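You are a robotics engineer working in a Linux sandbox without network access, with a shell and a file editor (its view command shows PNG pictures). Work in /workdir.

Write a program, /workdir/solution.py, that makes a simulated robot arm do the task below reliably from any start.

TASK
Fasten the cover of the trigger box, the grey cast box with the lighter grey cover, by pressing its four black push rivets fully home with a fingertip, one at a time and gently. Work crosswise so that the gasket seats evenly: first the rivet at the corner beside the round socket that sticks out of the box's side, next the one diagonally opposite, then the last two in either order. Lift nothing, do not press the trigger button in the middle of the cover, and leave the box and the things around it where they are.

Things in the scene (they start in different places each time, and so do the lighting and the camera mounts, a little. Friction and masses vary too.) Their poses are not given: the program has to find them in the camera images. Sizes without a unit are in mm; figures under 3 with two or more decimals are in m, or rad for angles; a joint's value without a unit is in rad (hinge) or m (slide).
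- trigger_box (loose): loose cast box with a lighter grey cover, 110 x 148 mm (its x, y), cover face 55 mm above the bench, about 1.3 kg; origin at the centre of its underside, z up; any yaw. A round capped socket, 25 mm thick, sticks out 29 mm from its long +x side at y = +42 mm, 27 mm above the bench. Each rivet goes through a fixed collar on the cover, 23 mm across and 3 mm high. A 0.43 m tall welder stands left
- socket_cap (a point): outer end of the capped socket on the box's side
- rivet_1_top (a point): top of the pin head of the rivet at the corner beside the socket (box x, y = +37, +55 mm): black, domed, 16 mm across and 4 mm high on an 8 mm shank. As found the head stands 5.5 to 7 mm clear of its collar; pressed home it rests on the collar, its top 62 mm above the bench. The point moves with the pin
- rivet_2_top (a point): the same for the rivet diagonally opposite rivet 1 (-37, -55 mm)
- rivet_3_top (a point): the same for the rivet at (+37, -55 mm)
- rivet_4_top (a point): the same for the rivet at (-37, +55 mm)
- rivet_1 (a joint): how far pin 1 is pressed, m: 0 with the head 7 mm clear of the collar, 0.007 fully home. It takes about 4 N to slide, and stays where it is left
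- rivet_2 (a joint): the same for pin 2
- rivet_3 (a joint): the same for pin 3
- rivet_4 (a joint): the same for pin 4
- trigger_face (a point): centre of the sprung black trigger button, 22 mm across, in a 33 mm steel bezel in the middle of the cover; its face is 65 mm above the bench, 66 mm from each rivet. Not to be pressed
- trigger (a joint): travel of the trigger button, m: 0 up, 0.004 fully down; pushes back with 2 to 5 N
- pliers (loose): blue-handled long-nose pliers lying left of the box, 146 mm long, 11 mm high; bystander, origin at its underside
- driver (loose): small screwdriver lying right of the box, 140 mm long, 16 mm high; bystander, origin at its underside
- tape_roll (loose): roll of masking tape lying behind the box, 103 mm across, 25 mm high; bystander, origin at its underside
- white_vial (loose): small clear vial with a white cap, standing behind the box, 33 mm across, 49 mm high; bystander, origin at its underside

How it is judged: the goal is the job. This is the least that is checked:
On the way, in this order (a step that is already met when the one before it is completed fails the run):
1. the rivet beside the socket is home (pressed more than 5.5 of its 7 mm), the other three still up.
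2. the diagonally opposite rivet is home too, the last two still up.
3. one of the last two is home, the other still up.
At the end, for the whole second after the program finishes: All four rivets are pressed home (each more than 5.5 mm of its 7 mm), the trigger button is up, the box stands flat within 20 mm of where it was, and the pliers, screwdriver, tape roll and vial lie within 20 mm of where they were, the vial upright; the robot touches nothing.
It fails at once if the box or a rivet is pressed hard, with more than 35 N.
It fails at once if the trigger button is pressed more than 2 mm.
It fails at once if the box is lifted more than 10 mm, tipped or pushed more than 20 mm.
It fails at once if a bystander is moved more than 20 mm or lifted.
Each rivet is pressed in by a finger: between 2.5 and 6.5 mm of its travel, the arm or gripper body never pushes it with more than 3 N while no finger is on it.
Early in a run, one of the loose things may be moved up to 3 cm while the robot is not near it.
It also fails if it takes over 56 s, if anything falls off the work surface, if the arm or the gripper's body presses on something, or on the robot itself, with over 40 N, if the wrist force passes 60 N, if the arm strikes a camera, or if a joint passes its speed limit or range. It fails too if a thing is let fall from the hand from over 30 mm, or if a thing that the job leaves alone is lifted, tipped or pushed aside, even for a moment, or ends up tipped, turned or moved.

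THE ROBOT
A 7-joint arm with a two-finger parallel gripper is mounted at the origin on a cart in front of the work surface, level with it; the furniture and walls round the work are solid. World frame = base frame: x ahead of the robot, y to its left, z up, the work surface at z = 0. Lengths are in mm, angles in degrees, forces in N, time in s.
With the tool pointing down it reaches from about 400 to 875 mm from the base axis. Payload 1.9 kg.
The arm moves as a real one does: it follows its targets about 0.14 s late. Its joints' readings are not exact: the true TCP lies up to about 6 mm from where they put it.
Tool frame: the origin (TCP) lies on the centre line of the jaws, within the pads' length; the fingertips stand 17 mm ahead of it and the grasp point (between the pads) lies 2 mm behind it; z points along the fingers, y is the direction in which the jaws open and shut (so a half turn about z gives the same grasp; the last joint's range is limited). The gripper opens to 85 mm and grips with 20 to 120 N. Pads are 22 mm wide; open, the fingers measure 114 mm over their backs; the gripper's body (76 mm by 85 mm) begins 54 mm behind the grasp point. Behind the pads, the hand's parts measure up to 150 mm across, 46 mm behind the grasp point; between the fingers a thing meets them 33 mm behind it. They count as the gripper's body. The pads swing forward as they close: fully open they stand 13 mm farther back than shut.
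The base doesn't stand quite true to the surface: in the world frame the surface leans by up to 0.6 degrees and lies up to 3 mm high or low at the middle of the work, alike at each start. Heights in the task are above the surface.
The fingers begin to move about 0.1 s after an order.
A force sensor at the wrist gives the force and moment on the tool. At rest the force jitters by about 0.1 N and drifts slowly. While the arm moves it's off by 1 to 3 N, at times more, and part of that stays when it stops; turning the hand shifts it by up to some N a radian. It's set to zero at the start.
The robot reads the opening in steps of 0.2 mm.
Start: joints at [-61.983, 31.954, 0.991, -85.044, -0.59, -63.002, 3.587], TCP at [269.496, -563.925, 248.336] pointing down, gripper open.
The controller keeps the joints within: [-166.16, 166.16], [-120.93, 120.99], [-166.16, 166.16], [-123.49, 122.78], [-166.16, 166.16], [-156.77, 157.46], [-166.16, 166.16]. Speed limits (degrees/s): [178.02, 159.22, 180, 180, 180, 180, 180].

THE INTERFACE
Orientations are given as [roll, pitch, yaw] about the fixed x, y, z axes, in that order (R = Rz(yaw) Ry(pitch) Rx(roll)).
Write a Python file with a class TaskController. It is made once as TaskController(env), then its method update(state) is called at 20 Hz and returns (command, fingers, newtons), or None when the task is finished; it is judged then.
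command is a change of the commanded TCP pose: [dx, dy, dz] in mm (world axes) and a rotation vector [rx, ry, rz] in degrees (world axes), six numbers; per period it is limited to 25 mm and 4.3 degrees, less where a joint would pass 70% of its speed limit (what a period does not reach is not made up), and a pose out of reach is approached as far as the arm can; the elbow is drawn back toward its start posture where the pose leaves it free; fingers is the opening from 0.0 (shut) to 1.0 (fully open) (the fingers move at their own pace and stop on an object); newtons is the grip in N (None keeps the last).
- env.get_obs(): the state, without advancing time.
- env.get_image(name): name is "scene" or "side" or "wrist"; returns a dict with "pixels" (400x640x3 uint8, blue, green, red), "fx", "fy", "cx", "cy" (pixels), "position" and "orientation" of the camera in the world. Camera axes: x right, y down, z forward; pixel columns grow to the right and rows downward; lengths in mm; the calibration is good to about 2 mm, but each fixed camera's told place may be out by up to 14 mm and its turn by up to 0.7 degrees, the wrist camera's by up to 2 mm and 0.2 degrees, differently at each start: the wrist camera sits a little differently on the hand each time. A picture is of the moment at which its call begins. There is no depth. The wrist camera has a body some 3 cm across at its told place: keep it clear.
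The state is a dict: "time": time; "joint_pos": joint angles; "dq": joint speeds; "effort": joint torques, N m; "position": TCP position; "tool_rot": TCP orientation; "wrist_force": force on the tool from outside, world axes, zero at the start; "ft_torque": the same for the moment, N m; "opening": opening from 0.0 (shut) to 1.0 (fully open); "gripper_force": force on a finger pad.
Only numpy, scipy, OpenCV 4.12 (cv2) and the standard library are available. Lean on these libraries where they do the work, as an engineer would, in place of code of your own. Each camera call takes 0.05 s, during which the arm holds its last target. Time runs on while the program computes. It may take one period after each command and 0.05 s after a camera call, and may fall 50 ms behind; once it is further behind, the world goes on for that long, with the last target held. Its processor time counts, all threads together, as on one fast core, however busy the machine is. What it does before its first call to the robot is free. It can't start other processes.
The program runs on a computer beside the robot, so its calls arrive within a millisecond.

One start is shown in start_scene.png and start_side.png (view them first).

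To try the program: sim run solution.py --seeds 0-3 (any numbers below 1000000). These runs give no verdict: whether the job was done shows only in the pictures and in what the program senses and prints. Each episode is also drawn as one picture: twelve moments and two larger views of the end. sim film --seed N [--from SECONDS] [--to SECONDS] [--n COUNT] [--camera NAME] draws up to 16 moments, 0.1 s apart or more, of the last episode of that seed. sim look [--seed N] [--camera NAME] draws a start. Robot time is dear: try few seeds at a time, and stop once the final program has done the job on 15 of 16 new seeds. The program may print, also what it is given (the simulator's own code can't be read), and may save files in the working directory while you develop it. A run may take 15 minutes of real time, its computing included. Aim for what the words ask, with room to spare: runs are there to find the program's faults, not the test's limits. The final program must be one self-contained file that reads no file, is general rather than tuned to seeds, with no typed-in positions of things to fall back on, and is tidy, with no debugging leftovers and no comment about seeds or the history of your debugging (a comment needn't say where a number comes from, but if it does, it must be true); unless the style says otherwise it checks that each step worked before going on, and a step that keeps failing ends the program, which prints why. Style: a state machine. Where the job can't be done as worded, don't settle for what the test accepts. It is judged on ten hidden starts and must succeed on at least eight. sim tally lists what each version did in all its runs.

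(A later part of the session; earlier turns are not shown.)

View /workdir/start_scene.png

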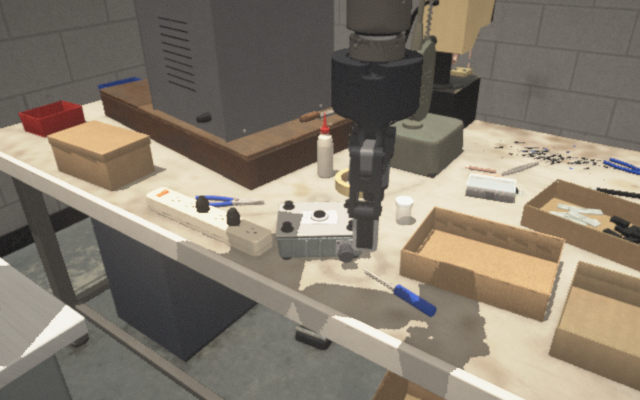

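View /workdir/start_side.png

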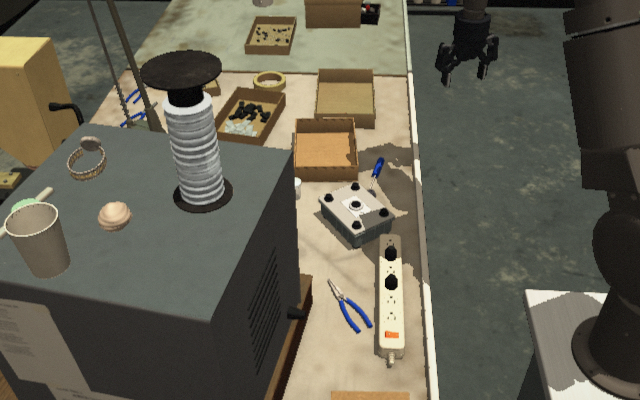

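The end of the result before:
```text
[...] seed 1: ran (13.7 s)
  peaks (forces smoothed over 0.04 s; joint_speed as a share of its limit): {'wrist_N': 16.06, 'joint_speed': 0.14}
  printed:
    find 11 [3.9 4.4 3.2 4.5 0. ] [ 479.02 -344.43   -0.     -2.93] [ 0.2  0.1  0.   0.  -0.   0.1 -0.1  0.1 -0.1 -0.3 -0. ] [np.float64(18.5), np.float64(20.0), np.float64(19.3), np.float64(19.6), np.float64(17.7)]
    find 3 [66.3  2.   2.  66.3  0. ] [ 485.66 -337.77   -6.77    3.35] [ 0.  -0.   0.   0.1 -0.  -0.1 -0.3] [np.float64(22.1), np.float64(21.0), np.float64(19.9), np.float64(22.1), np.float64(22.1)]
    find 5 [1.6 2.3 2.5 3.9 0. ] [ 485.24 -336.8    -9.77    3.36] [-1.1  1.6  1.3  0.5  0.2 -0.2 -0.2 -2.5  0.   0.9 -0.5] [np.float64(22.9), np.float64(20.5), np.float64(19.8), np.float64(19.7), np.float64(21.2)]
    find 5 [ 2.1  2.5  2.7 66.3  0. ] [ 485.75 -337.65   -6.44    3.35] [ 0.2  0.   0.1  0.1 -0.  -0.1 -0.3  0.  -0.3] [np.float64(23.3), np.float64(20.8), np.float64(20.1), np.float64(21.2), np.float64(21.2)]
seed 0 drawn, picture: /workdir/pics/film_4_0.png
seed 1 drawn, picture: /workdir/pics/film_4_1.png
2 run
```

```bash
cd /workdir; cat > show.py <<'E'
import pickle,glob,numpy as np,cv2
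np.set_printoptions(precision=2,suppress=True,linewidth=150)
fs=sorted(glob.glob('data/p2_*'))
for k,f in enumerate(fs):
    ims,log=pickle.load(open(f,'rb'))
    w=[im['pixels'] for n,s,im in ims if n=='wrist']+[ims[-2][2]['pixels']]
    cv2.imwrite('w%d.png'%k,np.vstack([np.hstack(w[i:i+2]) for i in range(0,8,2)]))
    if k==0: print(log[::3][:50]); print(log[150:])
E
python3 show.py
```

View /workdir/w0.png

View /workdir/w1.png

```text
[[   0.    269.42 -563.61  247.41  269.42 -563.61  247.41    0.      0.      0.      1.  ]
 [   0.25  275.81 -553.57  245.85  269.66 -563.5   247.4    -0.6    -0.32   -0.04    0.93]
 [   0.4   291.78 -528.47  241.95  277.91 -551.93  244.3    -0.97   -0.6     0.37    0.69]
 [   0.55  310.94 -498.36  237.27  294.04 -525.98  241.83   -0.34    0.27   -0.96    0.42]
 [   0.7   330.11 -468.25  232.59  314.09 -495.78  238.09   -0.85   -0.09    0.06    0.14]
 [   0.85  349.27 -438.13  227.91  333.39 -465.56  233.42    0.07   -0.93    0.13    0.  ]
 [   1.    368.43 -408.02  223.23  352.57 -435.38  228.75    0.04    0.14   -0.66    0.  ]
 [   1.15  387.6  -377.9   218.55  371.71 -405.23  224.09    0.34    0.05   -0.03    0.  ]
 [   1.3   406.76 -347.79  213.87  390.87 -375.06  219.41   -1.15   -0.18   -0.25    0.  ]
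 [   1.45  425.92 -317.68  209.19  409.85 -345.    214.76   -0.18   -0.91   -0.16    0.  ]
 [   1.6   445.09 -287.56  204.51  428.59 -315.2   210.32   -0.04    0.76    0.18    0.  ]
 [   1.75  460.34 -263.6   200.78  447.14 -286.19  207.61    0.03    0.97   -0.4     0.  ]
 [   1.9   463.54 -258.56  200.    460.58 -265.25  205.99    0.72    0.67    0.07    0.  ]
 [   2.05  463.54 -258.56  200.    463.69 -259.69  203.      0.33    0.23   -0.19    0.  ]
 [   2.2   463.54 -258.56  200.    464.02 -258.15  201.16   -0.15    0.25   -0.18    0.  ]
 [   2.35  463.54 -258.56  200.    463.05 -258.65  200.7    -0.09    0.01   -0.12    0.  ]
 [   2.55  464.3  -260.41  200.    462.51 -258.41  200.29   -0.04    0.09   -0.18    0.  ]
 [   2.7   471.15 -277.06  200.    464.08 -259.92  199.19   -0.21    1.53   -0.78    0.  ]
 [   2.85  480.71 -300.31  200.    473.15 -278.9   200.58    0.44   -0.42    0.67    0.  ]
 [   3.    482.18 -303.9   200.    478.79 -299.95  198.83   -0.35   -1.83    0.12    0.  ]
 [   3.15  482.18 -303.9   200.    481.16 -303.21  199.09    0.15    0.03   -0.29    0.  ]
 [   3.3   482.18 -303.9   200.    481.97 -303.22  199.65   -0.04    0.06   -0.11    0.  ]
 [   3.45  482.18 -303.9   200.    482.3  -303.41  199.96   -0.19    0.12   -0.      0.  ]
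 [   3.65  482.12 -303.74  194.    482.53 -303.53  200.14   -0.26    0.22   -0.11    0.  ]
 [   3.8   481.87 -303.1   170.01  486.94 -306.01  196.83    0.81   -0.47    2.      0.  ]
 [   3.95  481.66 -302.58  150.21  486.5  -305.93  172.3    -0.04    0.53   -0.68    0.  ]
 [   4.1   481.65 -302.57  150.    483.27 -305.36  153.73    0.01   -0.16   -0.87    0.  ]
 [   4.25  481.65 -302.57  150.    482.23 -305.09  151.75    0.14    0.03    0.21    0.  ]
 [   4.4   481.65 -302.57  150.    482.03 -304.17  151.44   -0.28    0.24   -0.09    0.  ]
 [   4.55  481.65 -302.57  150.    481.96 -303.36  151.26    0.14    0.2    -0.04    0.  ]
 [   4.85  478.72 -302.62  144.77  481.84 -303.05  151.04    0.16   -0.18    0.11    0.  ]
 [   5.    466.96 -302.82  123.84  478.72 -302.36  144.01    0.79   -0.44    0.86    0.  ]
 [   5.15  456.43 -303.01  105.09  468.08 -300.06  122.64   -1.46   -0.3    -1.16    0.  ]
 [   5.3   455.95 -303.01  104.24  458.37 -299.9   106.78   -0.02    0.05   -0.94    0.  ]
 [   5.45  455.95 -303.01  104.24  457.14 -301.81  105.2    -0.07    0.04    0.11    0.  ]
 [   5.6   455.95 -303.01  104.24  456.59 -302.8   105.25   -0.06    0.09    0.03    0.  ]
 [   5.75  455.95 -303.01  104.24  456.18 -303.2   105.31    0.14    0.05   -0.02    0.  ]
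 [   5.95  455.95 -303.01   98.24  455.95 -303.59  105.31    0.18    0.25    0.41    0.  ]
 [   6.1   455.95 -303.01   85.24  456.91 -304.27   97.52    0.37    0.45    0.68    0.  ]
 [   6.25  455.95 -303.01   85.24  454.94 -303.03   85.59   -0.47   -0.01   -0.53    0.  ]
 [   6.4   455.95 -303.01   85.24  455.19 -303.26   84.76    0.08    0.23    0.03    0.  ]
 [   6.55  455.95 -303.01   85.24  454.58 -303.95   84.88   -0.14    0.05    0.06    0.  ]
 [   6.7   455.95 -303.01   85.24  454.4  -304.07   84.9     0.12    0.24    0.13    0.  ]
 [   6.9   455.95 -303.01   84.79  454.16 -304.28   84.95   -0.17    0.2     0.21    0.  ]
 [   7.05  455.95 -303.01   84.34  454.6  -303.63   84.97   -0.2     0.07    0.09    0.  ]
 [   7.2   455.95 -303.01   83.89  455.3  -303.19   85.     -0.1     0.32    0.09    0.  ]
 [   7.35  455.95 -303.01   83.44  455.59 -303.1    85.05    0.09    0.24    0.16    0.  ]
 [   7.5   455.95 -303.01   82.99  455.76 -303.15   85.08    0.03    0.06    0.      0.  ]
 [   7.65  455.95 -303.01   82.54  455.93 -303.24   85.1     0.03    0.1    -0.02    0.  ]
 [   7.8   455.95 -303.01   82.09  455.88 -303.22   84.52    0.19    0.38    0.      0.  ]]
[[   7.95  455.95 -303.01   81.64  455.55 -303.04   83.1     0.02    0.2     0.11    0.  ]
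 [   8.    455.95 -303.01   81.49  455.49 -303.02   82.79   -0.09    0.08    0.06    0.  ]
 [   8.05  455.95 -303.01   81.34  455.46 -303.     82.53    0.06    0.27   -0.09    0.  ]
 [   8.1   455.95 -303.01   81.19  455.44 -303.     82.34    0.16    0.27    0.18    0.  ]
 [   8.15  455.95 -303.01   81.04  455.44 -303.     82.17   -0.01    0.2     0.7     0.  ]
 [   8.2   455.95 -303.01   80.89  455.45 -303.     82.03    0.04    0.46    2.56    0.  ]
 [   8.25  455.95 -303.01   80.74  455.46 -303.01   81.95    0.02    0.57    4.19   -0.  ]
 [   8.3   455.95 -303.01   80.59  455.46 -303.02   81.85   -0.05    0.68    4.09   -0.  ]
 [   8.35  455.95 -303.01   80.44  455.46 -303.01   81.71   -0.37    0.57    4.33   -0.  ]
 [   8.4   455.95 -303.01   80.29  455.46 -303.01   81.55   -0.33    0.65    4.2    -0.  ]
 [   8.45  455.95 -303.01   80.14  455.46 -303.02   81.36   -0.45    0.78    4.29   -0.  ]
 [   8.5   455.95 -303.01   79.99  455.46 -303.     81.17   -0.24    0.82    4.2    -0.  ]
 [   8.55  455.95 -303.01   79.84  455.49 -303.01   80.99   -0.35    0.76    4.08   -0.  ]
 [   8.6   455.95 -303.01   79.69  455.47 -303.01   80.81   -0.33    0.72    4.08   -0.  ]
 [   8.65  455.95 -303.01   79.54  455.48 -303.03   80.65   -0.4     0.55    3.95   -0.  ]
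 [   8.7   455.95 -303.01   79.39  455.48 -303.01   80.49   -0.46    0.76    4.12   -0.  ]
 [   8.75  455.95 -303.01   79.24  455.49 -303.02   80.34   -0.44    0.92    4.02   -0.  ]
 [   8.8   455.95 -303.01   79.09  455.48 -303.02   80.18   -0.5     0.95    4.1    -0.  ]
 [   8.85  455.95 -303.01   78.94  455.48 -303.03   80.04   -0.72    1.07    3.98   -0.  ]
 [   8.9   455.95 -303.01   78.79  455.49 -303.02   79.89   -0.79    1.      4.     -0.  ]
 [   8.95  455.95 -303.01   78.64  455.49 -303.02   79.73   -1.07    1.04    4.08   -0.  ]
 [   9.    455.95 -303.01   78.49  455.49 -303.04   79.6    -0.97    1.04    4.18   -0.  ]
 [   9.05  455.95 -303.01   78.34  455.51 -303.04   79.45   -1.17    1.02    4.1    -0.  ]
 [   9.1   455.95 -303.01   78.19  455.51 -303.04   79.31   -1.27    1.24    4.08   -0.  ]
 [   9.15  455.95 -303.01   78.04  455.51 -303.04   79.16   -1.23    1.26    4.08   -0.  ]
 [   9.2   455.95 -303.01   77.89  455.54 -303.04   79.01   -1.36    1.26    4.02   -0.  ]
 [   9.25  455.95 -303.01   77.74  455.53 -303.05   78.86   -1.53    1.44    4.19   -0.  ]
 [   9.3   455.95 -303.01   77.59  455.53 -303.05   78.72   -1.6     1.46    4.13   -0.  ]
 [   9.35  455.95 -303.01   77.44  455.56 -303.07   78.58   -1.59    1.6     4.1    -0.  ]
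 [   9.4   455.95 -303.01   77.29  455.56 -303.05   78.42   -1.84    1.69    4.2    -0.  ]
 [   9.45  455.95 -303.01   77.14  455.56 -303.05   78.28   -1.96    1.82    4.13   -0.  ]
 [   9.5   455.95 -303.01   76.99  455.6  -303.05   78.14   -2.17    1.87    4.04   -0.  ]
 [   9.55  455.95 -303.01   76.84  455.59 -303.07   77.99   -2.15    1.97    4.03   -0.  ]
 [   9.6   455.95 -303.01   76.69  455.59 -303.07   77.84   -2.23    1.96    4.24   -0.  ]
 [   9.65  455.95 -303.01   76.54  455.6  -303.08   77.7    -2.45    1.96    4.14   -0.  ]
 [   9.7   455.95 -303.01   76.39  455.59 -303.09   77.55   -2.65    2.15    4.06   -0.  ]
 [   9.75  455.95 -303.01   76.24  455.61 -303.1    77.41   -2.84    2.13    4.12   -0.  ]
 [   9.8   455.95 -303.01   76.09  455.63 -303.1    77.27   -2.91    2.38    4.07   -0.  ]
 [   9.85  455.95 -303.01   75.94  455.65 -303.1    77.12   -2.98    2.44    4.24   -0.  ]
 [   9.9   455.95 -303.01   75.79  455.65 -303.13   76.97   -3.23    2.51    4.05   -0.  ]
 [   9.95  455.95 -303.01   75.64  455.71 -303.14   76.84   -3.23    2.51    4.17   -0.  ]
 [  10.    455.95 -303.01   75.49  455.72 -303.16   76.7    -3.22    2.47    4.05   -0.  ]
 [  10.05  455.95 -303.01   75.34  455.74 -303.19   76.55   -3.43    2.59    4.05   -0.  ]
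 [  10.1   455.95 -303.01   75.19  455.77 -303.2    76.42   -3.37    2.55    4.2    -0.  ]
 [  10.15  455.95 -303.01   75.04  455.8  -303.22   76.28   -3.4     2.74    4.08   -0.  ]
 [  10.2   455.95 -303.01   74.89  455.82 -303.24   76.14   -3.48    2.69    4.57   -0.  ]
 [  10.25  455.95 -303.01   74.74  455.79 -303.22   76.03   -3.83    3.2     7.64   -0.  ]
 [  10.3   455.95 -303.01   74.59  455.78 -303.22   75.98   -3.37    3.21    9.61   -0.  ]
 [  10.35  455.95 -303.01   74.44  455.97 -303.3    76.01   -5.28    4.      8.22   -0.  ]
 [  10.4   455.95 -303.01   74.29  456.13 -303.42   75.99   -5.07    4.27    8.74   -0.  ]
 [  10.45  455.95 -303.01   74.14  456.16 -303.44   75.92   -5.12    4.76   11.7    -0.  ]
 [  10.5   455.95 -303.01   74.14  456.16 -303.45   75.88   -5.35    5.21   14.03   -0.  ]
 [  10.55  455.95 -303.01   74.14  456.17 -303.45   75.86   -5.53    5.49   14.93   -0.  ]
 [  10.6   455.95 -303.01   74.14  456.16 -303.44   75.85   -5.52    5.5    15.16   -0.  ]
 [  10.65  455.95 -303.01   74.14  456.15 -303.44   75.85   -5.56    5.45   14.96   -0.  ]
 [  10.7   455.95 -303.01   74.14  456.16 -303.45   75.85   -5.52    5.4    14.79   -0.  ]
 [  10.75  455.95 -303.01   74.14  456.16 -303.45   75.85   -5.7     5.44   14.8    -0.  ]
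 [  10.8   455.95 -303.01   74.14  456.18 -303.44   75.85   -5.63    5.42   14.78   -0.  ]
 [  10.85  455.95 -303.01   74.14  456.15 -303.45   75.85   -5.65    5.44   14.87   -0.  ]
 [  10.9   455.95 -303.01   74.14  456.16 -303.44   75.85   -5.61    5.49   14.99   -0.  ]
 [  10.95  455.95 -303.01   74.14  456.17 -303.44   75.85   -5.66    5.47   14.98   -0.  ]
 [  11.    455.95 -303.01   74.14  456.18 -303.45   75.86   -5.59    5.49   14.86   -0.  ]
 [  11.05  455.95 -303.01   74.14  456.16 -303.44   75.85   -5.67    5.51   15.01   -0.  ]
 [  11.25  455.95 -303.01   76.14  456.17 -303.45   75.85   -5.76    5.52   14.94   -0.  ]
 [  11.3   455.95 -303.01   80.14  456.19 -303.47   75.85   -6.4     5.89   14.17   -0.  ]
 [  11.35  455.95 -303.01   86.14  456.43 -303.65   75.95   -5.51    4.53    8.84   -0.  ]
 [  11.4   455.95 -303.01   94.14  456.98 -303.95   76.83    0.16   -0.29   -1.04   -0.  ]
 [  11.45  455.95 -303.01  100.49  456.79 -303.64   80.05    0.12   -0.41   -1.92    0.  ]
 [  11.5   455.95 -303.01  104.24  456.35 -303.12   85.86   -0.22   -0.01   -2.05    0.  ]
 [  11.55  455.95 -303.01  104.24  456.68 -303.21   93.05   -0.38    0.05   -0.11    0.  ]
 [  11.6   455.95 -303.01  104.24  457.46 -303.61   99.6    -0.34    0.02    0.91    0.  ]
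 [  11.65  455.95 -303.01  104.24  458.02 -303.88  103.92    0.35   -0.09    1.49    0.  ]
 [  11.7   455.95 -303.01  104.24  458.02 -303.79  105.85   -0.01   -0.22    0.68    0.  ]
 [  11.75  455.95 -303.01  104.24  457.67 -303.52  106.11    0.18   -0.26    0.03    0.  ]
 [  11.8   455.95 -303.01  104.24  457.43 -303.37  106.13    0.16    0.1     0.21    0.  ]
 [  11.85  455.95 -303.01  104.24  457.27 -303.26  106.12    0.03   -0.05    0.06    0.  ]
 [  11.9   455.95 -303.01  104.24  457.18 -303.22  106.12    0.23   -0.     -0.15    0.  ]
 [  11.95  455.95 -303.01  104.24  457.11 -303.15  106.1     0.32    0.01   -0.23    0.  ]
 [  12.    455.95 -303.01  104.24  457.05 -303.13  106.1     0.22    0.05   -0.14    0.  ]
 [  12.05  455.95 -303.01  104.24  457.01 -303.11  106.11    0.12    0.08   -0.21    0.  ]
 [  12.1   455.95 -303.01  104.24  456.99 -303.1   106.11    0.16    0.02   -0.24    0.  ]]
```

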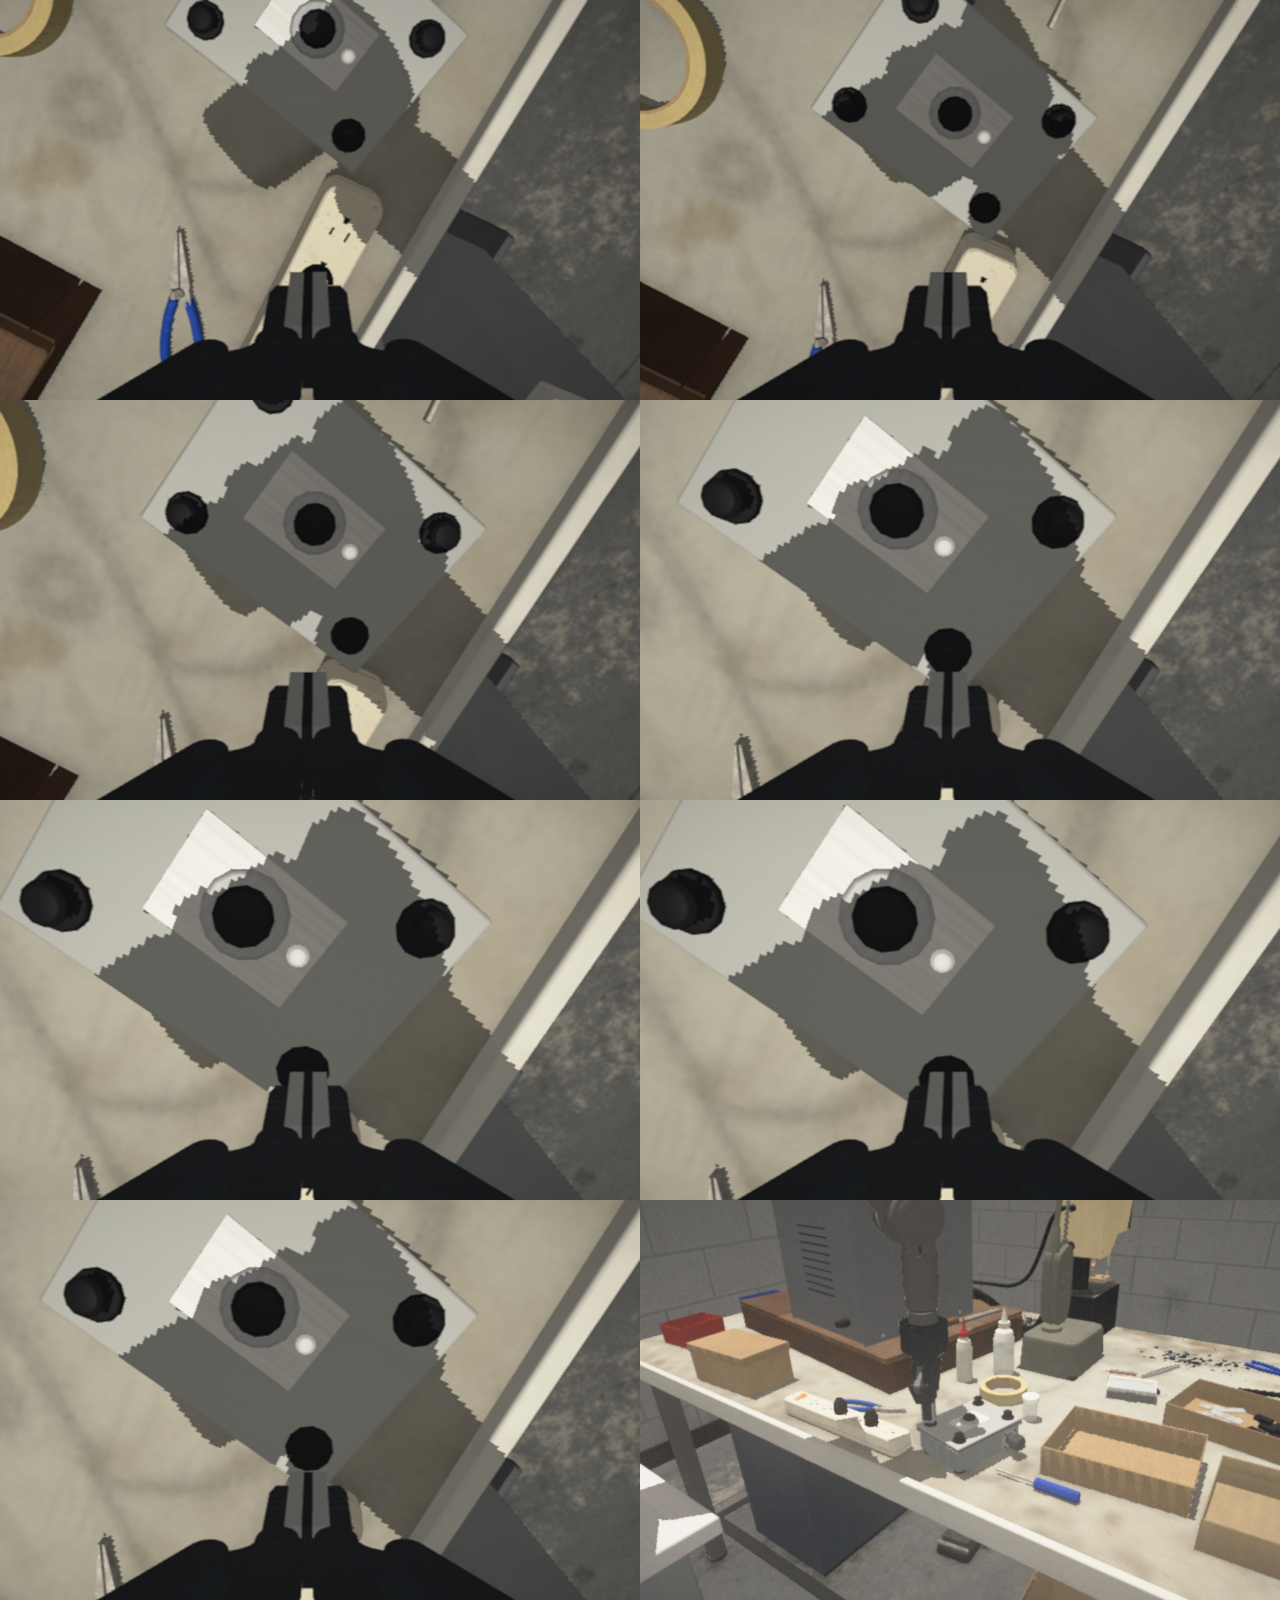

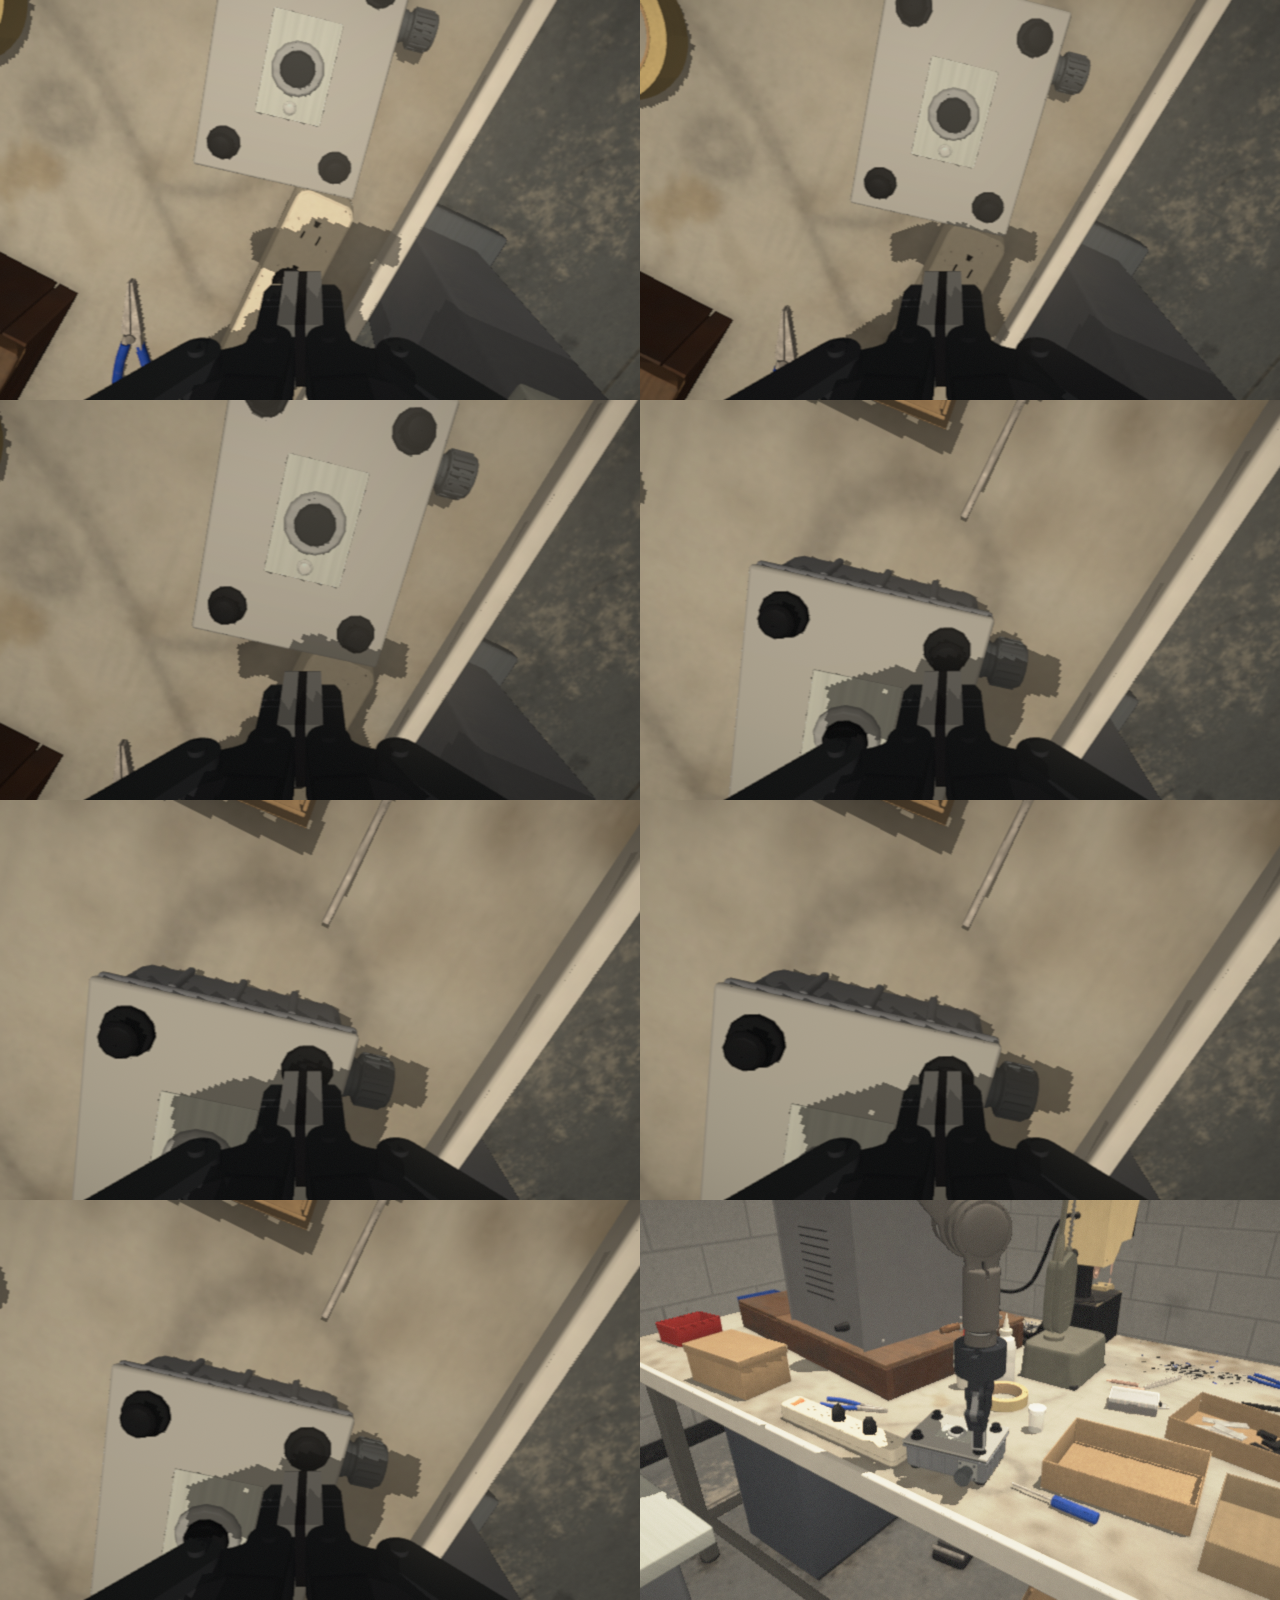

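```bash
cd /workdir; cat > solution.py <<'E'
"""Press the four push rivets of the trigger box home, crosswise, with the shut fingertips.

A fixed camera finds the box roughly. The wrist camera then measures its pose, tells which
corner has the socket, and aims at each rivet from close by. Each press is guarded by the wrist
force and counts only if the pin slid through its travel and met a stop at the right height.
Units are mm, N and s. A box pose is (x, y, z, yaw), yaw in rad.
"""
from enum import Enum, auto

import cv2
import numpy as np
from scipy.optimize import least_squares
from scipy.spatial.transform import Rotation

# The box, in its own frame. The rivets are listed in pressing order.
RIVETS = np.array([[37.0, 55.0], [-37.0, -55.0], [37.0, -55.0], [-37.0, 55.0]])
COLLAR_Z = 57.0
HOME_Z = 62.0
TRAVEL = 7.0
MARKS = np.array([[x, y, COLLAR_Z] for x, y in RIVETS] + [[0.0, 0.0, 64.5]])  # rivets, trigger
MARK_DIAMETERS = (13.0, 30.0)
BOX_CORNERS = np.array([[x, y, z] for x in (-55.0, 55.0) for y in (-74.0, 74.0) for z in (0.0, 55.0)])
SOCKET_AXIS = np.array([[66.0, 42.0, 27.0], [84.0, 42.0, 27.0]])
SOCKET_RADIUS = 12.5

# The robot and its motion.
PERIOD = 0.05
TIP_AHEAD = 17.0
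REACH = (350.0, 900.0)
SHUT = 0.0
GRIP = 40.0
UP = np.array([0.0, 0.0, 1.0])
MOVE_SPEED = 250.0
MOVE_ACCEL = 600.0
SETTLE_TIME = 0.45
ARRIVAL_TOLERANCE = 6.0
BUMP_FORCE = 15.0
TIME_LIMIT = 53.0
MAX_TRIES = 3

# Looking.
SURVEY_HEIGHT = 330.0
SURVEY_SHIFTS = ((0.0, 0.0), (0.0, 70.0), (0.0, -70.0), (-20.0, 0.0))  # along tool x and y
SOCKET_MARGIN = 0.35
HOVER_GAP = 45.0
HOVER_SETBACK = 12.0  # keeps the rivet clear of the fingers in the wrist picture
AIM_TOLERANCE = 8.0

# Pressing.
APPROACH_GAP = 7.0
FREE_SPEED = 6.0
PRESS_SPEED = 3.0
TOUCH_FORCE = 2.0
SEAT_FORCE = 9.0
SEAT_FORCE_STEP = 4.0  # added on each further try
SEAT_PERIODS = 4
ABORT_FORCE = 26.0
SIDE_YIELD = 0.3  # mm/s per N of side load
SLIDE_RANGE = (4.8, 8.5)
HEIGHT_TOLERANCE = 5.0
OVERTRAVEL = 8.0


def rotation_matrix(rpy):
    return Rotation.from_euler("xyz", rpy, degrees=True).as_matrix()


def to_world(pose, points):
    return Rotation.from_euler("z", pose[3]).apply(points) + pose[:3]


def half_turn(pose):
    return pose + [0.0, 0.0, 0.0, np.pi]


class View:
    """A picture with its camera model."""

    def __init__(self, image):
        self.pixels = image["pixels"]
        self.focal = np.array([image["fx"], image["fy"]])
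        self.centre = np.array([image["cx"], image["cy"]])
        self.position = np.asarray(image["position"], float)
        self.rotation = rotation_matrix(image["orientation"])

    def project(self, points):
        local = (points - self.position) @ self.rotation
        return local[..., :2] / local[..., 2:] * self.focal + self.centre

    def on_plane(self, pixel, z):
        ray = self.rotation @ np.append((pixel - self.centre) / self.focal, 1.0)
        return self.position + ray * (z - self.position[2]) / ray[2]

    def scale(self, point):
        """Pixels per mm at a point; negative behind the camera."""
        return self.focal[0] / ((point - self.position) @ self.rotation[:, 2])

    def silhouette(self, points):
        mask = np.zeros(self.pixels.shape[:2], np.uint8)
        hull = cv2.convexHull(np.round(self.project(points)).astype(np.int32))
        return cv2.fillConvexPoly(mask, hull, 1)


def find_marks(view, z):
    """Pixels, and world points at height z, of the dark round spots of a rivet's size."""
    params = cv2.SimpleBlobDetector_Params()
    params.minThreshold, params.maxThreshold, params.thresholdStep = 10, 130, 5
    params.minDistBetweenBlobs = 4
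    params.minArea, params.maxArea = 30, 6000
    params.minConvexity, params.minInertiaRatio = 0.88, 0.35
    grey = cv2.cvtColor(view.pixels, cv2.COLOR_BGR2GRAY)
    pixels, points = [], []
    for blob in cv2.SimpleBlobDetector_create(params).detect(grey):
        point = view.on_plane(np.array(blob.pt), z)
        if (MARK_DIAMETERS[0] < blob.size / view.scale(point) < MARK_DIAMETERS[1]
                and REACH[0] < np.hypot(*point[:2]) < REACH[1]):
            pixels.append(blob.pt)
            points.append(point)
    return np.reshape(pixels, (-1, 2)), np.reshape(points, (-1, 3))


def find_box(view, height_weight):
    """The box's pose up to a half turn, from at least four of its five marks, or None.

    height_weight (pixels per mm) is how strongly the fit is held to the nominal bench height.
    """
    pixels, points = find_marks(view, COLLAR_Z)
    spots = points[:, :2] @ [1, 1j]
    marks = MARKS[:, :2] @ [1, 1j]
    tolerance = 10.0
    best_cost, best = np.inf, None
    for a, b in ((4, 0), (4, 2), (0, 1), (2, 3)):
        span = marks[b] - marks[a]
        for i, j in np.argwhere(abs(abs(spots[:, None] - spots) - abs(span)) < tolerance):
            turn = np.exp(1j * np.angle((spots[j] - spots[i]) / span))
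            origin = (spots[i] + spots[j] - turn * (marks[a] + marks[b])) / 2
            gaps = abs((origin + turn * marks)[:, None] - spots)
            seen = gaps.min(axis=1) < tolerance
            cost = np.minimum(gaps.min(axis=1), tolerance).sum()
            if seen.sum() >= 4 and cost < best_cost:
                best_cost = cost
                best = [origin.real, origin.imag, 0.0, np.angle(turn)], seen, gaps.argmin(axis=1)
    if best is None:
        return None
    guess, seen, nearest = best

    def residuals(pose):
        errors = view.project(to_world(pose, MARKS[seen])) - pixels[nearest[seen]]
        return np.append(errors, height_weight * pose[2])

    fit = least_squares(residuals, guess, loss="soft_l1", f_scale=0.5)
    return fit.x if np.abs(fit.fun[:-1]).max() < 3.0 else None


def socket_score(view, pose):
    """How much greyer and darker than its surroundings the socket's place is, given this pose.

    The bench stays warm in colour even in shadow, so colour counts for more than darkness.
    """
    angles = np.linspace(0, 2 * np.pi, 16, endpoint=False)
    rim = SOCKET_RADIUS * np.column_stack([0 * angles, np.cos(angles), np.sin(angles)])
    outline = to_world(pose, np.vstack([end + rim for end in SOCKET_AXIS]))
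    scale = view.scale(outline.mean(axis=0))

    def disc(radius):
        return cv2.getStructuringElement(cv2.MORPH_ELLIPSE, (2 * round(radius * scale) + 1,) * 2)

    socket = view.silhouette(outline)
    clear = cv2.dilate(view.silhouette(to_world(pose, BOX_CORNERS)), disc(2)) == 0
    inside = (cv2.erode(socket, disc(2)) > 0) & clear
    around = (cv2.dilate(socket, disc(10)) > cv2.dilate(socket, disc(3))) & clear
    if min(inside.sum(), around.sum()) < 40 * scale ** 2:
        return None

    def warmth_and_lightness(mask):
        blue, green, red = np.log(view.pixels[mask] + 3.0).T
        return np.array([np.median(red - blue), np.median(green)])

    contrast = warmth_and_lightness(around) - warmth_and_lightness(inside)
    return np.clip(contrast / [0.2, 0.6], 0.0, 1.0) @ [0.7, 0.3]


class State(Enum):
    LOCATE = auto()
    MOVE = auto()
    SURVEY = auto()
    AIM = auto()
    TARE = auto()
    PRESS = auto()
    CHECK = auto()
    DONE = auto()


class TaskController:
    """One method per state; each sets self.step, the motion for this period, and may change state."""

    def __init__(self, env):
        self.env = env
        self.obs = env.get_obs()
        self.target = np.array(self.obs["position"], float)  # commanded TCP position
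        self.tool = rotation_matrix(self.obs["tool_rot"])
        self.step = np.zeros(3)
        self.state = State.LOCATE
        self.handlers = {
            State.LOCATE: self.locate, State.MOVE: self.move, State.SURVEY: self.survey,
            State.AIM: self.aim, State.TARE: self.tare, State.PRESS: self.press,
            State.CHECK: self.check,
        }
        self.failures = {}
        self.stopping = False

        self.waypoints, self.after_move = [], None
        self.speed = self.rested = 0.0

        self.box = None
        self.surveys = 0
        self.socket_evidence = 0.0  # in favour of self.box against its half turn
        self.rivet = 0
        self.rivet_xy = None
        self.touch_z = None  # fingertip height at the first touch of the present rivet
        self.tare_samples, self.force_zero = [], np.zeros(3)
        self.trace, self.seated_for = [], 0

    def update(self, state):
        self.obs = state
        self.step = np.zeros(3)
        if state["time"] > TIME_LIMIT and not self.stopping:
            self.stop("out of time")
        if self.state is State.DONE:
            return None
        self.handlers[self.state]()
        self.target += self.step
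        return [*self.step, 0.0, 0.0, 0.0], SHUT, GRIP

    # States

    def locate(self):
        """Find the box roughly with a fixed camera."""
        for camera in ("side", "scene"):
            pose = find_box(View(self.env.get_image(camera)), height_weight=10.0)
            if pose is not None:
                self.adopt(pose)
                self.go_survey()
                return
        if self.may_retry("locate", "the box is not seen by the fixed cameras"):
            self.go([self.target + 40.0 * UP], State.LOCATE)

    def move(self):
        """Run through the waypoints in straight lines, then let the arm settle."""
        if self.waypoints:
            offset = self.waypoints[0] - self.target
            distance = np.linalg.norm(offset)
            rising = offset[2] > 0.9 * distance
            if not rising and np.linalg.norm(self.obs["wrist_force"]) > BUMP_FORCE:
                self.stop("the hand bumped into something")
                return
            self.speed = min(self.speed + MOVE_ACCEL * PERIOD, MOVE_SPEED, np.sqrt(MOVE_ACCEL * distance))
            if distance > self.speed * PERIOD:
                self.step = offset * self.speed * PERIOD / distance
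            else:
                self.step, self.speed = offset, 0.0
                self.waypoints.pop(0)
            return
        self.rested += PERIOD
        if self.rested < SETTLE_TIME:
            return
        if self.stopping or np.linalg.norm(self.obs["position"] - self.target) < ARRIVAL_TOLERANCE:
            self.state = self.after_move
        elif self.may_retry("move", "the arm does not reach its goal"):
            goal, self.target = self.target, np.array(self.obs["position"], float)
            self.go([goal], self.after_move)

    def survey(self):
        """Measure the box from above, until it is clear which side has the socket."""
        view = View(self.env.get_image("wrist"))
        self.surveys += 1
        pose = find_box(view, height_weight=0.03)
        if pose is None:
            if self.may_retry("survey", "the box is not seen by the wrist camera"):
                self.state = State.LOCATE
            return
        self.adopt(pose)
        scores = [socket_score(view, p) for p in (self.box, half_turn(self.box))]
        if None not in scores:
            self.socket_evidence += scores[0] - scores[1]
        if self.socket_evidence < 0 and self.rivet == 0:
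            self.box, self.socket_evidence = half_turn(self.box), -self.socket_evidence
        if self.socket_evidence >= SOCKET_MARGIN or self.rivet > 0:
            self.go_hover()
        elif self.may_retry("socket", "cannot tell which side has the socket", len(SURVEY_SHIFTS)):
            self.go_survey()

    def aim(self):
        """Find the rivet from close by and bring the fingertips just above it."""
        expected = to_world(self.box, MARKS[self.rivet])
        _, points = find_marks(View(self.env.get_image("wrist")), expected[2])
        gaps = np.linalg.norm(points - expected, axis=1)
        if not np.any(gaps < AIM_TOLERANCE):
            if self.may_retry("aim", f"rivet {self.rivet + 1} is not where it was expected"):
                self.go_survey()
            return
        self.rivet_xy = points[gaps.argmin(), :2]
        self.tare_samples = []
        self.go([self.above(self.rivet_xy, APPROACH_GAP)], State.TARE)

    def tare(self):
        """Zero the force reading at rest."""
        self.tare_samples.append(np.array(self.obs["wrist_force"]))
        if len(self.tare_samples) >= 3:
            self.force_zero = np.mean(self.tare_samples, axis=0)
            self.trace, self.seated_for = [], 0
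            self.state = State.PRESS

    def press(self):
        """Push down slowly, giving way to side load, until the pin stops."""
        force = self.obs["wrist_force"] - self.force_zero
        self.trace.append((self.tip_z(), force[2]))
        seat_force = SEAT_FORCE + SEAT_FORCE_STEP * self.failures.get(("press", self.rivet), 0)
        self.seated_for = self.seated_for + 1 if force[2] > seat_force else 0
        too_deep = self.target[2] - TIP_AHEAD < self.home_z() - OVERTRAVEL
        if self.seated_for >= SEAT_PERIODS or force[2] > ABORT_FORCE or too_deep:
            self.check()
        elif force[2] < TOUCH_FORCE:
            self.step[2] = -FREE_SPEED * PERIOD
        elif not self.seated_for:
            self.step = np.append(SIDE_YIELD * force[:2], -PRESS_SPEED) * PERIOD

    def check(self):
        """Judge the press from its force and height trace, then lift off."""
        heights, forces = np.transpose(self.trace)
        free = heights[forces < TOUCH_FORCE]
        stop_z = heights[-1]
        if self.seated_for and self.touch_z is None:
            self.touch_z = free[-1] if len(free) else heights[0]
        name = f"rivet {self.rivet + 1}"
        slide = self.touch_z - stop_z if self.seated_for else 0.0
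        if not self.seated_for:
            fault = "the fingertip met no stop"
        elif not SLIDE_RANGE[0] < slide < SLIDE_RANGE[1]:
            fault = f"the pin slid {slide:.1f} mm"
        elif abs(stop_z - self.home_z()) > HEIGHT_TOLERANCE:
            fault = f"the pin stopped {stop_z - self.home_z():+.1f} mm from its home height"
        else:
            fault = None
        if fault:
            if self.may_retry("press", f"{name}: {fault}"):
                self.go_hover()
            return
        print(f"{name} is home: slid {slide:.1f} mm, peak force {forces.max():.1f} N")
        self.rivet += 1
        self.touch_z = None
        if self.rivet < len(RIVETS):
            self.go_hover()
        else:
            print("all four rivets are home")
            self.withdraw()

    # Transitions

    def go(self, waypoints, then):
        self.waypoints, self.after_move = list(waypoints), then
        self.speed = self.rested = 0.0
        self.state = State.MOVE

    def go_survey(self):
        shift = self.tool[:2, :2] @ SURVEY_SHIFTS[self.surveys % len(SURVEY_SHIFTS)]
        self.go([np.append(self.box[:2] + shift, SURVEY_HEIGHT)], State.SURVEY)

    def go_hover(self):
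        """Go above the present rivet, rising straight up first if the hand is low."""
        xy = to_world(self.box, MARKS[self.rivet])[:2] - HOVER_SETBACK * self.tool[:2, 0]
        hover = self.above(xy, HOVER_GAP)
        clear = self.above(self.target[:2], APPROACH_GAP * 2)
        self.go([clear, hover] if self.target[2] < clear[2] else [hover], State.AIM)

    def withdraw(self):
        self.stopping = True
        self.go([self.target + 60.0 * UP], State.DONE)

    def stop(self, reason):
        print(f"giving up: {reason}")
        self.withdraw()

    def may_retry(self, step, reason, tries=MAX_TRIES):
        """Count a failure of a step; stop the program once the step has used up its tries."""
        key = (step, self.rivet)
        self.failures[key] = self.failures.get(key, 0) + 1
        if self.failures[key] >= tries:
            self.stop(reason)
            return False
        print(f"trying again: {reason}")
        return True

    # Geometry

    def adopt(self, pose):
        """Take a new box pose, in whichever of its two half turns is nearer the last one."""
        flipped = self.box is not None and np.cos(pose[3] - self.box[3]) < 0
        self.box = half_turn(pose) if flipped else pose

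    def home_z(self):
        return self.box[2] + HOME_Z

    def tip_z(self):
        return self.obs["position"][2] - TIP_AHEAD

    def above(self, xy, gap):
        """The TCP position that puts the fingertips this far above an unpressed head."""
        return np.append(xy, self.home_z() + TRAVEL + gap + TIP_AHEAD)
E
cat > tail.txt <<'E'


import pickle, time
_Base = TaskController
class _Env:
    def __init__(s, env): s.env=env; s.ims=[]; s.c=None
    def get_obs(s): return s.env.get_obs()
    def get_image(s, n):
        im=s.env.get_image(n); s.ims.append((n,s.c.state.name,s.c.obs['time'],im)); return im
class TaskController(_Base):
    def __init__(s, env):
        super().__init__(_Env(env)); s.env.c=s; s.log=[]; s.boxes=[]
    def survey(s):
        super().survey(); print('  survey t=%.1f'%s.obs['time'],np.round(s.box,2),'ev %.2f'%s.socket_evidence); s.boxes.append(s.box)
    def aim(s):
        super().aim()
        if s.rivet_xy is not None: print('  aim t=%.1f'%s.obs['time'],np.round(s.rivet_xy-to_world(s.box,MARKS[s.rivet])[:2],1),end=' ')
    def check(s):
        print('dz %.1f'%(s.tip_z()-s.home_z()),'xy',np.round(s.obs['position'][:2]-s.rivet_xy,1),'F',np.round(s.obs['wrist_force']-s.force_zero,1),end=' ')
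        super().check()
    def update(s, st):
        r=super().update(st)
        s.log.append([st['time'],s.state.value,*s.target,*st['position'],*st['wrist_force']])
        if r is None:
            for n in ('side','scene'): s.env.get_image(n)
            pickle.dump((s.env.ims,np.array(s.log),s.boxes),open('data/r_%d.pkl'%(time.time()*1000),'wb'))
        return r
E
python3 - <<'E'
from solution import *
import pickle,glob,time
for f in sorted(glob.glob('data/p2_*')):
    ims,log=pickle.load(open(f,'rb'))
    for n,s,im in ims:
        v=View(im);t=time.time();p=find_box(v,0.03 if n=='wrist' else 10);t=time.time()-t
        print(n,len(find_marks(v,57)[0]),None if p is None else (np.round(p,2),[socket_score(v,q) for q in (p,half_turn(p))]),round(t,3))
im=ims[0][2]
for i in range(6,12):
    im['pixels']=cv2.imread('pics/look_%d.png'%i); print(find_box(View(im),10))
E
```

```text
side 7 (array([ 495.92, -336.26,   -0.  ,    1.34]), [np.float64(0.07839016105294361), None]) 0.029
scene 6 (array([ 511.89, -354.57,    0.  ,   -1.81]), [np.float64(0.4911435552988858), None]) 0.021
wrist 3 None 0.01
wrist 5 (array([ 501.45, -351.  ,   -4.56,   -1.79]), [None, np.float64(0.03888885052134184)]) 0.015
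wrist 4 (array([ 501.4 , -351.23,   -4.1 ,    1.35]), [np.float64(0.020836348200283794), None]) 0.014
side 7 (array([ 495.82, -335.59,   -0.  ,    1.35]), [np.float64(0.0588376089565441), None]) 0.025
scene 7 (array([ 512.19, -354.04,    0.  ,   -1.81]), [np.float64(0.45403479348754877), None]) 0.019
wrist 3 None 0.009
wrist 3 None 0.009
wrist 3 None 0.008
side 5 None 0.021
scene 6 (array([ 513.23, -354.37,    0.  ,   -1.81]), [np.float64(0.4569083918809042), None]) 0.02
wrist 4 (array([ 502.47, -352.37,   -3.05,   -1.79]), [None, np.float64(0.028761922069093337)]) 0.015
side 9 (array([ 4.7901e+02, -3.4736e+02,  0.0000e+00,  2.1000e-01]), [np.float64(0.0), np.float64(1.0)]) 0.025
scene 6 (array([ 486.81, -345.03,    0.  ,   -2.93]), [np.float64(0.48843481311313575), None]) 0.021
wrist 4 None 0.009
wrist 5 (array([ 4.8573e+02, -3.3768e+02, -3.6500e+00,  2.1000e-01]), [np.float64(0.005965063224866007), np.float64(0.8295228805977537)]) 0.014
wrist 5 (array([ 485.75, -337.71,   -3.32,   -2.93]), [np.float64(0.8473722552780436), np.float64(0.006303020517718139)]) 0.015
side 6 (array([ 478.95, -346.69,    0.  ,   -2.94]), [np.float64(1.0), np.float64(0.008337034838061808)]) 0.024
scene 9 (array([ 4.8708e+02, -3.4462e+02,  0.0000e+00,  2.1000e-01]), [None, np.float64(0.6384669969690424)]) 0.021
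wrist 2 None 0.008
wrist 1 None 0.008
wrist 2 None 0.008
side 7 (array([ 4.790e+02, -3.471e+02, -0.000e+00,  2.100e-01]), [np.float64(0.00404484039008457), np.float64(1.0)]) 0.023
scene 8 (array([ 487.22, -344.83,   -0.  ,   -2.92]), [np.float64(0.6572952602606051), None]) 0.02
wrist 2 None 0.008
[ 4.68768143e+02 -3.67730165e+02  3.90070979e-04  2.71923131e+00]
[ 4.70290948e+02 -3.41150491e+02  1.87560665e-04 -1.01724627e-01]
[ 4.73864213e+02 -3.67969032e+02  2.56593417e-04  4.77334905e-01]
[ 4.68708977e+02 -3.55637856e+02  3.96092406e-04 -1.05959203e+00]
[ 4.96874527e+02 -3.50683545e+02  1.08231170e-04 -1.84786015e+00]
[ 4.41063165e+02 -3.63314053e+02  3.52018969e-04 -2.23762738e+00]
```

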